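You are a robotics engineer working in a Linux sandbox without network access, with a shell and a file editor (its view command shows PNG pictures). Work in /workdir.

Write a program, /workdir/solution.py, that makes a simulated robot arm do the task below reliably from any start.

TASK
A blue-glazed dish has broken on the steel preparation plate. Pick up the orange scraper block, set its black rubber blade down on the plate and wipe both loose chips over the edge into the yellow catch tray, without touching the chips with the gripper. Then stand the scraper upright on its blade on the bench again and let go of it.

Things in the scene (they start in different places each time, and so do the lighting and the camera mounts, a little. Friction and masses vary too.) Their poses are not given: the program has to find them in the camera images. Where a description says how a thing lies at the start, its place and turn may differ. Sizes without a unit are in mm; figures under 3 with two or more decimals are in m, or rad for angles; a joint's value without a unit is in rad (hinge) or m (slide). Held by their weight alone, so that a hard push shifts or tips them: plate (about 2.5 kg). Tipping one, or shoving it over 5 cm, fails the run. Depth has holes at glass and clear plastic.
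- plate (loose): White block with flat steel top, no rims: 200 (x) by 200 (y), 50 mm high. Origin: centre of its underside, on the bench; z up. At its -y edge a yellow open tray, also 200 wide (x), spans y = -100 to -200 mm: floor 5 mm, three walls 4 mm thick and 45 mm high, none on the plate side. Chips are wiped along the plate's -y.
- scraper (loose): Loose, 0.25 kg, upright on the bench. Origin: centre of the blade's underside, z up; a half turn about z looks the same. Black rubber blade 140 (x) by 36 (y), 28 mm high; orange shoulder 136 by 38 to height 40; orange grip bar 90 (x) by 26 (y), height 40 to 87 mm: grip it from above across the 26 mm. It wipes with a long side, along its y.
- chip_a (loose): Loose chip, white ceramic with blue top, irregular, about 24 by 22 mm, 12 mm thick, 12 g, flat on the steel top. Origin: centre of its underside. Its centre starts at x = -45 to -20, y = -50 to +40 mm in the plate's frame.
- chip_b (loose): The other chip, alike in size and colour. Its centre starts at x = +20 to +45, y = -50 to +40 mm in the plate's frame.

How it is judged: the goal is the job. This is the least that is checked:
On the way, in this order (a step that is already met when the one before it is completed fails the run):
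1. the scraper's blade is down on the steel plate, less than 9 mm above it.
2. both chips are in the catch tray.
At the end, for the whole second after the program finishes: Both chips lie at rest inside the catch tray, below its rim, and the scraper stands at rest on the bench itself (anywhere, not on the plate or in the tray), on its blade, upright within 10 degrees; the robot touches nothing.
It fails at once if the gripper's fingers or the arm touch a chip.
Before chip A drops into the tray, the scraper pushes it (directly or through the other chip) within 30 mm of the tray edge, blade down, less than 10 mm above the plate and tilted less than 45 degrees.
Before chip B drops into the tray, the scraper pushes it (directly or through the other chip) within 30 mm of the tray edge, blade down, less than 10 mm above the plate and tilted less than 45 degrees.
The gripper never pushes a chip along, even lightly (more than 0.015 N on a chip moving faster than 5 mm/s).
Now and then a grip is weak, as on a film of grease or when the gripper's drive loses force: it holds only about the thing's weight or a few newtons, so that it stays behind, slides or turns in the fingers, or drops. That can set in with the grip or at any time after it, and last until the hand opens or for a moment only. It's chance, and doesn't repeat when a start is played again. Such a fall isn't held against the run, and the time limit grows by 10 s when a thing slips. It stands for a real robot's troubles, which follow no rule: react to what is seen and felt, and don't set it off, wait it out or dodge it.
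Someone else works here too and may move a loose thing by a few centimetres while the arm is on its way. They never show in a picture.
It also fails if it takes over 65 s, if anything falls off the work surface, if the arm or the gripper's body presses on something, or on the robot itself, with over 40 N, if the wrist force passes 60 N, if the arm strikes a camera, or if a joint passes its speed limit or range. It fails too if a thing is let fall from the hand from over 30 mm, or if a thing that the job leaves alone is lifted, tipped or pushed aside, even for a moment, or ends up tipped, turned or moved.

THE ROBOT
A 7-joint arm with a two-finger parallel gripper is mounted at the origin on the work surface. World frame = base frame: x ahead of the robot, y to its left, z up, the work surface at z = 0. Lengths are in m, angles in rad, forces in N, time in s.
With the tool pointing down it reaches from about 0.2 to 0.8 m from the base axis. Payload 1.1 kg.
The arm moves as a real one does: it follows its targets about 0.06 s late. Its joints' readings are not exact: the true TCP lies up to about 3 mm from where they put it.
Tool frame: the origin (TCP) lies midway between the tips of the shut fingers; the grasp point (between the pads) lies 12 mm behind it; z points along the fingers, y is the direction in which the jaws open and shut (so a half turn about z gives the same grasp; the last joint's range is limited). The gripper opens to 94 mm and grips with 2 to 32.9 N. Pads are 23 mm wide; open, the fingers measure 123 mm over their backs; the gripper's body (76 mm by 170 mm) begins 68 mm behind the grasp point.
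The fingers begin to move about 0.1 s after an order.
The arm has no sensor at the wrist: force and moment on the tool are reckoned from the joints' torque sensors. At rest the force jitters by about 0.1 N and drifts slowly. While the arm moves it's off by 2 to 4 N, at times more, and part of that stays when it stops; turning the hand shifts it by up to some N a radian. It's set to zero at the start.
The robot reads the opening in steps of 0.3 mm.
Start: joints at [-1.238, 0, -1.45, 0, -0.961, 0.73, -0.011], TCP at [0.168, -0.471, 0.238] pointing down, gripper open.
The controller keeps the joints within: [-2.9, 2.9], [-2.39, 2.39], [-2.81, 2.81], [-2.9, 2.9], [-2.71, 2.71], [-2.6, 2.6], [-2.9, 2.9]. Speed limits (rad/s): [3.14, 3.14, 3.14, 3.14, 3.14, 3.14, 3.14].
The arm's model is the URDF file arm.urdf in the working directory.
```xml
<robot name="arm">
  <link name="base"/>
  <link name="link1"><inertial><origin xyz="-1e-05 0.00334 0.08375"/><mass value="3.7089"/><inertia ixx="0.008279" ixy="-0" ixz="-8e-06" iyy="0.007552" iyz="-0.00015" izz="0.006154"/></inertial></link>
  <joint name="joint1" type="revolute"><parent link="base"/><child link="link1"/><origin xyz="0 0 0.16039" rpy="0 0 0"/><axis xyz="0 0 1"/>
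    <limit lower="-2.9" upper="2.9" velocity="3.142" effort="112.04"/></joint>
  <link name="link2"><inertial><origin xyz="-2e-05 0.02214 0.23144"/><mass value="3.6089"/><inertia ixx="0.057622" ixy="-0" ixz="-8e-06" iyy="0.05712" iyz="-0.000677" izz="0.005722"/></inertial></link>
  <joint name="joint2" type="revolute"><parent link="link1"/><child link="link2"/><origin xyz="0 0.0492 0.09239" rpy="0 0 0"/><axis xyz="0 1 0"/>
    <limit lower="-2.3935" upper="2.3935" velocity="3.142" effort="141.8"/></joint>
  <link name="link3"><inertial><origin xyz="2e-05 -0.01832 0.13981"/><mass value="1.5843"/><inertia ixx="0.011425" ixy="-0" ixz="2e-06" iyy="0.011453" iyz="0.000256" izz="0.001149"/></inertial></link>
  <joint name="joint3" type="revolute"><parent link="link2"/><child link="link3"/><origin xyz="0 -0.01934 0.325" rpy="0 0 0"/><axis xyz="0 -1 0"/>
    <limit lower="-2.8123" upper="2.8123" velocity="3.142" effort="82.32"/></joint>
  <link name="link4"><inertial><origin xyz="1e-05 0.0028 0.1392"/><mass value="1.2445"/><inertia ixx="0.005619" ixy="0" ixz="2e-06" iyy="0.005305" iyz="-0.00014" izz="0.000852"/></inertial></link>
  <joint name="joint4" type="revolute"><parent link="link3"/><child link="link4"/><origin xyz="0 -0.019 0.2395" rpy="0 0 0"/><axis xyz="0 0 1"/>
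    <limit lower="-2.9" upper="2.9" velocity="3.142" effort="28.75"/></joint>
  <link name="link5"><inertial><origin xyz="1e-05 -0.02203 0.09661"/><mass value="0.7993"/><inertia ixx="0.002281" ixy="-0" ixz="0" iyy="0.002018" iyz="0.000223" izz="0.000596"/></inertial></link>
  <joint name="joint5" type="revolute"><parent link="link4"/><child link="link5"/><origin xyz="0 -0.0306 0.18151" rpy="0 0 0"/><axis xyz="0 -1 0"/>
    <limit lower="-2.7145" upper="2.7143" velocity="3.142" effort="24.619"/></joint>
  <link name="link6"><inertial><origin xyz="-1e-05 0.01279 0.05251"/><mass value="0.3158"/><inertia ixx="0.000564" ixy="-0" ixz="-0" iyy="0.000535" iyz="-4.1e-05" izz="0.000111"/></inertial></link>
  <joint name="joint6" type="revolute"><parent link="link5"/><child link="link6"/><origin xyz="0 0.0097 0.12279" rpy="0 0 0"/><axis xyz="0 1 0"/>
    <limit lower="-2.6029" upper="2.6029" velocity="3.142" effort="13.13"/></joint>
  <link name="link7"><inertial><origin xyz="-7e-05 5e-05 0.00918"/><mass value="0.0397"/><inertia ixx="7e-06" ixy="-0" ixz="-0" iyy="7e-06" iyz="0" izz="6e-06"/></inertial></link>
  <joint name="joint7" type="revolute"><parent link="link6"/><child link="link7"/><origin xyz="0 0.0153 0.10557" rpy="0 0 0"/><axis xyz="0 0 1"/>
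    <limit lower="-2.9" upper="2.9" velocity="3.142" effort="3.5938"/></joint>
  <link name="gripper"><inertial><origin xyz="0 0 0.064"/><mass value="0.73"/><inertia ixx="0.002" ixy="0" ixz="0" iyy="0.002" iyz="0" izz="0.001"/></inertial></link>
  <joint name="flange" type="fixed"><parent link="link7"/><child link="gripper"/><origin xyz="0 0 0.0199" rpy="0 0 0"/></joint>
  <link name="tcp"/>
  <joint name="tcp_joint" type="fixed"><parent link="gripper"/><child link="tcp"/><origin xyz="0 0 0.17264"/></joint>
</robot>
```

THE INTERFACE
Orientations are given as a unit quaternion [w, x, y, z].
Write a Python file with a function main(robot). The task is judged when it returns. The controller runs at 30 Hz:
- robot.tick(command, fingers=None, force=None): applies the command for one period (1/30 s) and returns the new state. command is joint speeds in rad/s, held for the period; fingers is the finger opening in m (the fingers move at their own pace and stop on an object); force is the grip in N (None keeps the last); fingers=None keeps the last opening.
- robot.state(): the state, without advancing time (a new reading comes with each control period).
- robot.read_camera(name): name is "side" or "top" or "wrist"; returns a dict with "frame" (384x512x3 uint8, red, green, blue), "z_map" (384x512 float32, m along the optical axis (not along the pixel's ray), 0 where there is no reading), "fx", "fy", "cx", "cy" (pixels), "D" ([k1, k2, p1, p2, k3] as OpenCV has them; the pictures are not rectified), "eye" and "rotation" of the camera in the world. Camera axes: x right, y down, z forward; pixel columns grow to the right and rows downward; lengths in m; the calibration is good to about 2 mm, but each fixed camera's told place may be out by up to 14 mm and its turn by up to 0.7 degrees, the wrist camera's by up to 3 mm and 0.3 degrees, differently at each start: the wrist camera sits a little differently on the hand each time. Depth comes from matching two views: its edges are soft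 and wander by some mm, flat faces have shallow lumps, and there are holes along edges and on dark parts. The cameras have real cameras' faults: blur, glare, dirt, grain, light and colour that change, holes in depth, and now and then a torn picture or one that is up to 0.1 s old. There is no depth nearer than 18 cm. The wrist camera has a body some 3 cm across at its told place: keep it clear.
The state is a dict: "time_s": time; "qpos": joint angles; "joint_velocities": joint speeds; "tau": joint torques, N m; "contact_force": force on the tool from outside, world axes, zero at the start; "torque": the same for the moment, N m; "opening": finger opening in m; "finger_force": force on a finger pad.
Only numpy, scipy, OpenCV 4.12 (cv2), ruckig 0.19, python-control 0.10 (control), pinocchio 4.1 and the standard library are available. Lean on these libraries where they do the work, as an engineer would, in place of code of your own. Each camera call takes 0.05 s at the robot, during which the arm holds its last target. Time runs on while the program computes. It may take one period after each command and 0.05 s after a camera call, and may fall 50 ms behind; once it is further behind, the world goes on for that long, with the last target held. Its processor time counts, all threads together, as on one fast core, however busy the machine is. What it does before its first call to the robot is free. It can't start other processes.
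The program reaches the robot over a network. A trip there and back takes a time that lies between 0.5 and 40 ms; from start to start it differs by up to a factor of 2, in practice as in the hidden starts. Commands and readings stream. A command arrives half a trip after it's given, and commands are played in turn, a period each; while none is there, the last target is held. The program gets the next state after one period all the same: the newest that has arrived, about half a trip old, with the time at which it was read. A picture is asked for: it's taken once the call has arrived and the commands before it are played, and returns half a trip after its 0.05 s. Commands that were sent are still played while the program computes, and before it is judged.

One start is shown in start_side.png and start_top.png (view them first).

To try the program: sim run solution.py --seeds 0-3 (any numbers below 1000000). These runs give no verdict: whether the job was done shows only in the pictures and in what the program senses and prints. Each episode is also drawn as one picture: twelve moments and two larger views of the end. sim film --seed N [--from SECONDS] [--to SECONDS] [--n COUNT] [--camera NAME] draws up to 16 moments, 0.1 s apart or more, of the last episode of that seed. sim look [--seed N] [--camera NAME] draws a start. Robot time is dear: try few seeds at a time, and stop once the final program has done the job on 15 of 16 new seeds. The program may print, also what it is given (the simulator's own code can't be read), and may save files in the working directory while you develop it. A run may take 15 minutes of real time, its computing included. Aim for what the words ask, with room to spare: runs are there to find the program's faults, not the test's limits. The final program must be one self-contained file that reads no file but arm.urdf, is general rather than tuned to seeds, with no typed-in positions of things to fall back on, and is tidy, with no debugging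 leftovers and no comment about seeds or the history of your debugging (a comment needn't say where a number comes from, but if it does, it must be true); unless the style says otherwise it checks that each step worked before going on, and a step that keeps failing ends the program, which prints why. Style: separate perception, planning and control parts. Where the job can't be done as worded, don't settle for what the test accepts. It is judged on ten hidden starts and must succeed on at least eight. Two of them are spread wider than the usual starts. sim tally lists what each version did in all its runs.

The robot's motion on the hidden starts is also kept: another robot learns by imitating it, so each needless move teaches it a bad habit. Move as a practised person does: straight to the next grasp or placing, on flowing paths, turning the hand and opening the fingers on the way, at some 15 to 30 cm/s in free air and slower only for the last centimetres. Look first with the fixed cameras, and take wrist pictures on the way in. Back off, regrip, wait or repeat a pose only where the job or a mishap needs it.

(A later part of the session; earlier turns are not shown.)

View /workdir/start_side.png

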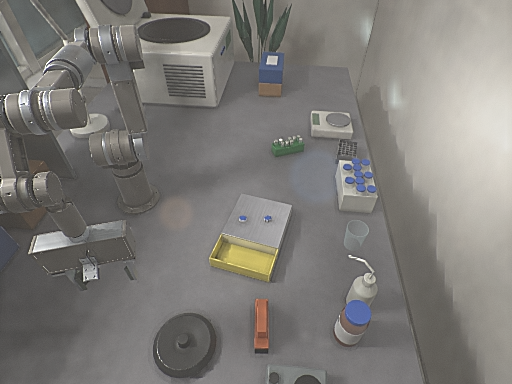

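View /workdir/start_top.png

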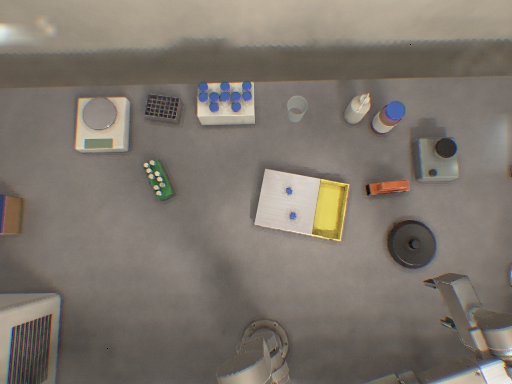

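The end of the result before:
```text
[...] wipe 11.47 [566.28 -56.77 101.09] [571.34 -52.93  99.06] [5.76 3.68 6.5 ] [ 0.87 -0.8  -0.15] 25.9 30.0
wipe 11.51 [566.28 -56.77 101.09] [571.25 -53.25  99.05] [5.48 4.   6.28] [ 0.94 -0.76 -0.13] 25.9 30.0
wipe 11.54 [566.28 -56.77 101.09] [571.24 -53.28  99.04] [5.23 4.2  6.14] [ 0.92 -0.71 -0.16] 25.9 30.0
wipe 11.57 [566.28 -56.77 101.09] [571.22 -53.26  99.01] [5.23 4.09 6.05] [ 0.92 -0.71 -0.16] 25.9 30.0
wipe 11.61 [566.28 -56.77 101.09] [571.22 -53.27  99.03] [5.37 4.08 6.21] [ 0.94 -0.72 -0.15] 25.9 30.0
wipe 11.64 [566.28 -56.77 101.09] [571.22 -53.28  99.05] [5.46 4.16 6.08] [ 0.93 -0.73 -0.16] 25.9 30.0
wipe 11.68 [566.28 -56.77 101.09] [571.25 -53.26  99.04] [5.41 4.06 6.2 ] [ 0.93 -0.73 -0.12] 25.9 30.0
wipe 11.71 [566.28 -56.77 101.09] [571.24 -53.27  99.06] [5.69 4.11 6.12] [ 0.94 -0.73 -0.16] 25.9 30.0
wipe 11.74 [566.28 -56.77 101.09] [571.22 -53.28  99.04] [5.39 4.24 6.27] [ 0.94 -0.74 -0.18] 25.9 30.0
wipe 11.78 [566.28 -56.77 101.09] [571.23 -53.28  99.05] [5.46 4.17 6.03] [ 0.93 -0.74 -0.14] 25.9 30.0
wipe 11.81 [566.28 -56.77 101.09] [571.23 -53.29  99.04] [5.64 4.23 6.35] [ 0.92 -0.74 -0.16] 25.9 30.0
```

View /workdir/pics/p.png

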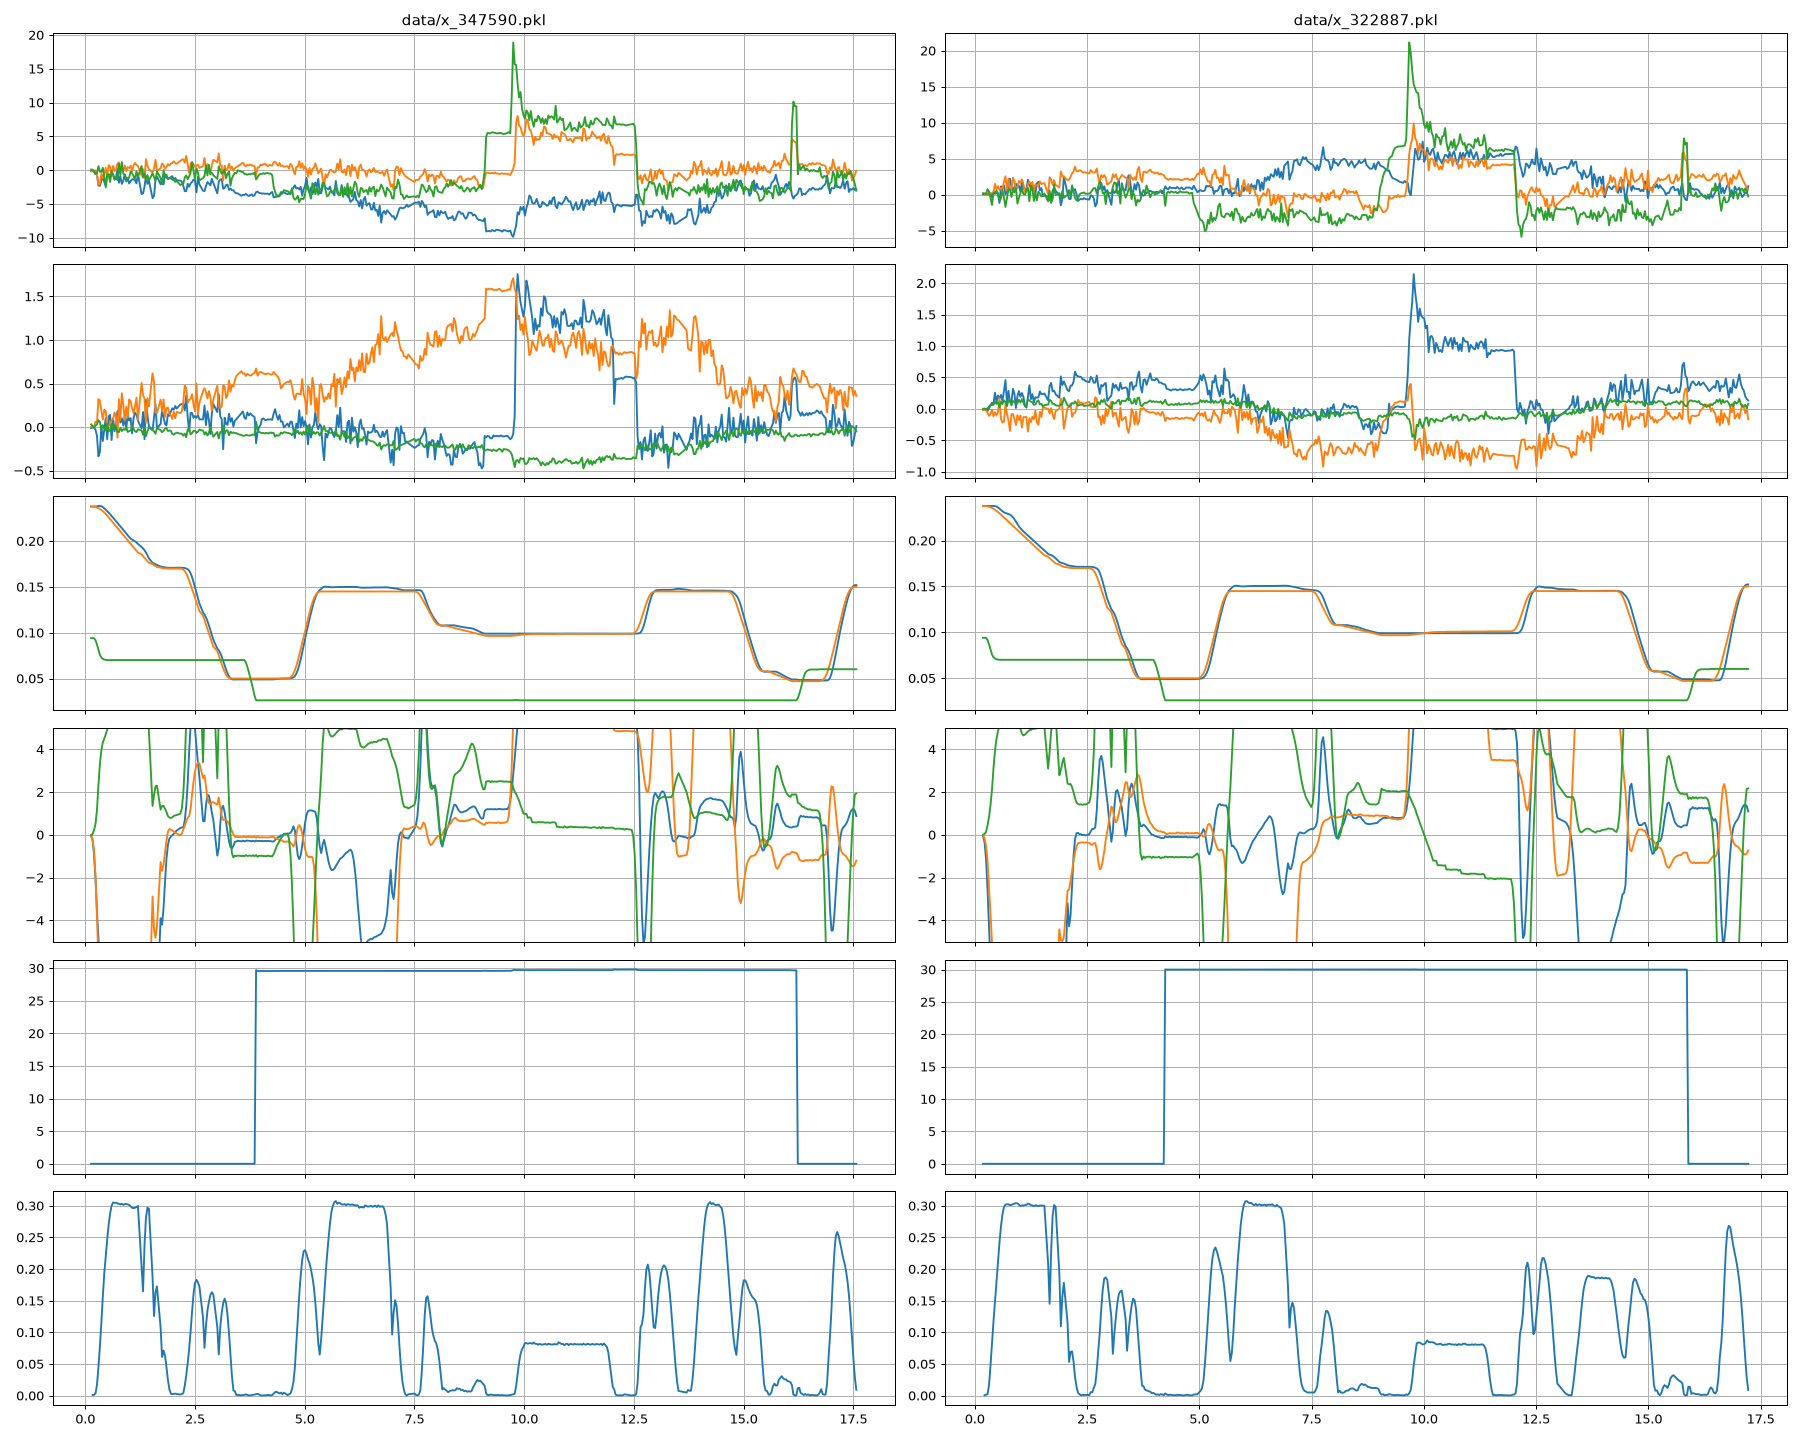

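```bash
cd /workdir; cat > t3.py <<'E'
import pickle,glob,cv2,numpy as np
ims=[]
S=[pickle.load(open(f,'rb'))['wrist'] for f in sorted(glob.glob('data/g*.pkl'))]
S+=[p[2] for p in pickle.load(open('data/x_322887.pkl','rb'))[1] if p[0]=='wrist'][3:11]
for s in S:
    im=s['frame'][...,::-1].copy();z=s['z_map']==0;im[z]=im[z]*.7+np.array([70,0,70]);ims.append(im)
cv2.imwrite('pics/m.png',np.vstack([np.hstack(ims[i:i+4]) for i in range(0,20,4)]))
E
python3 t3.py
```

View /workdir/pics/m.png

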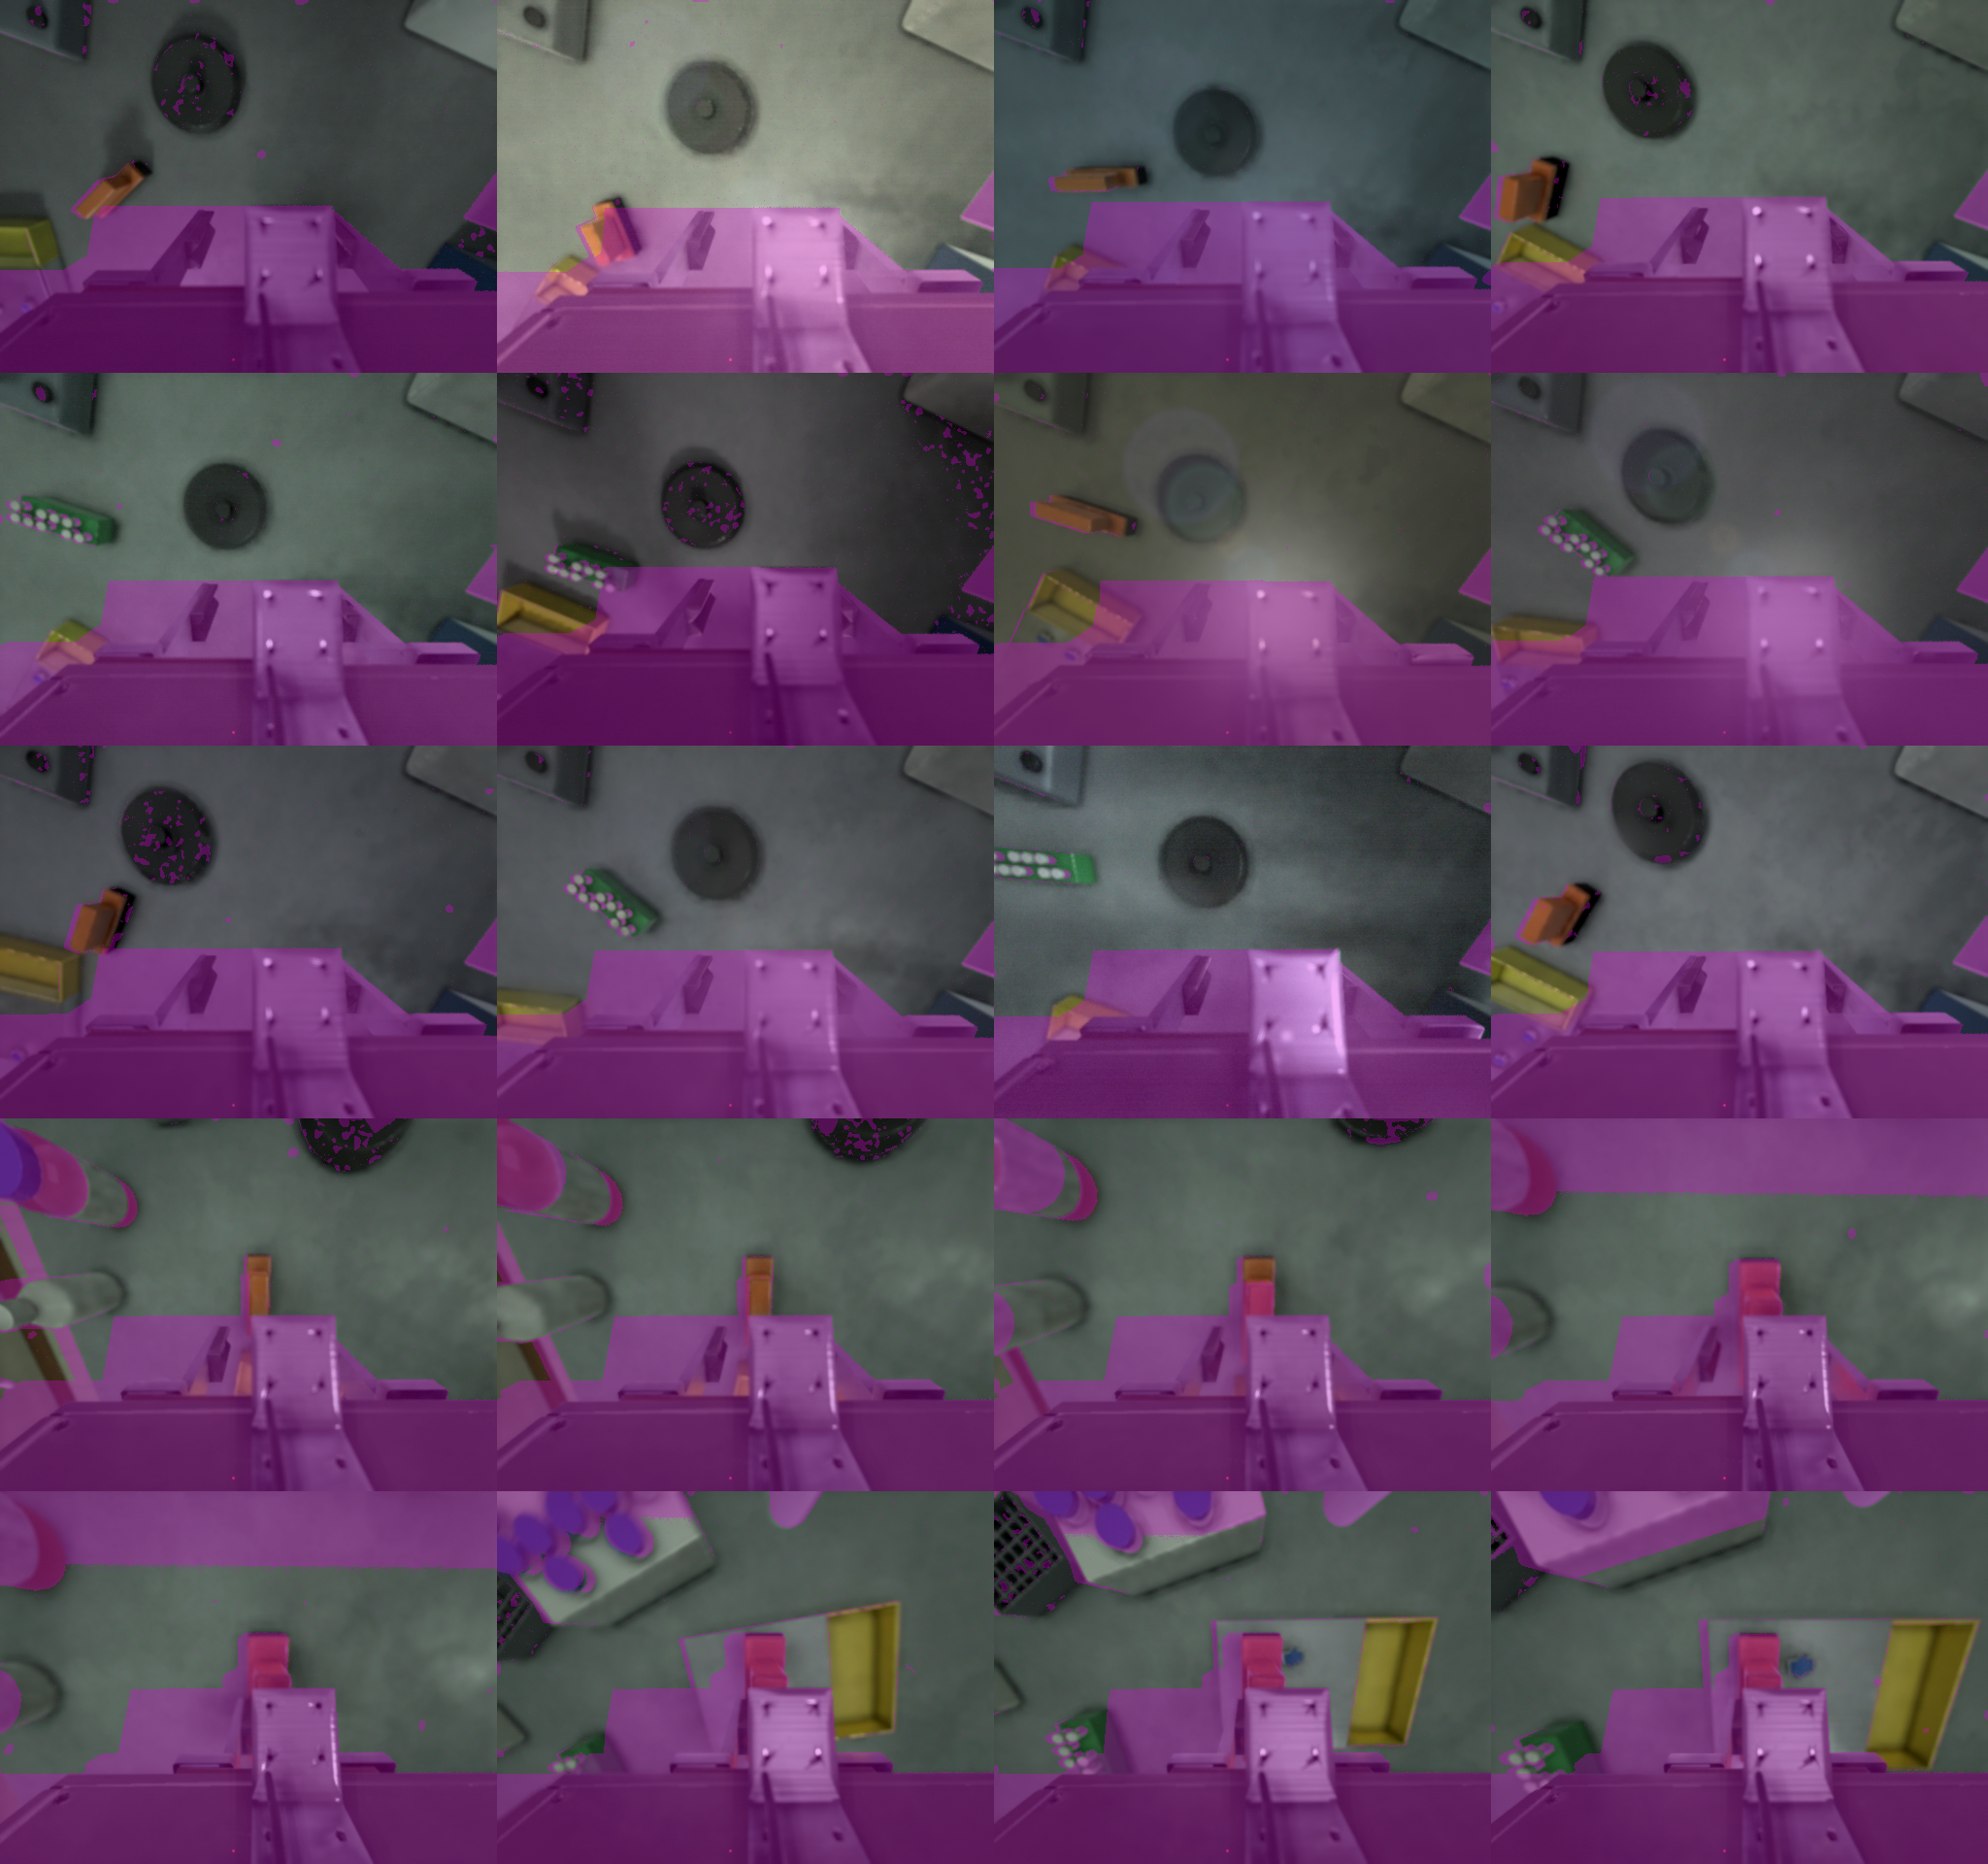

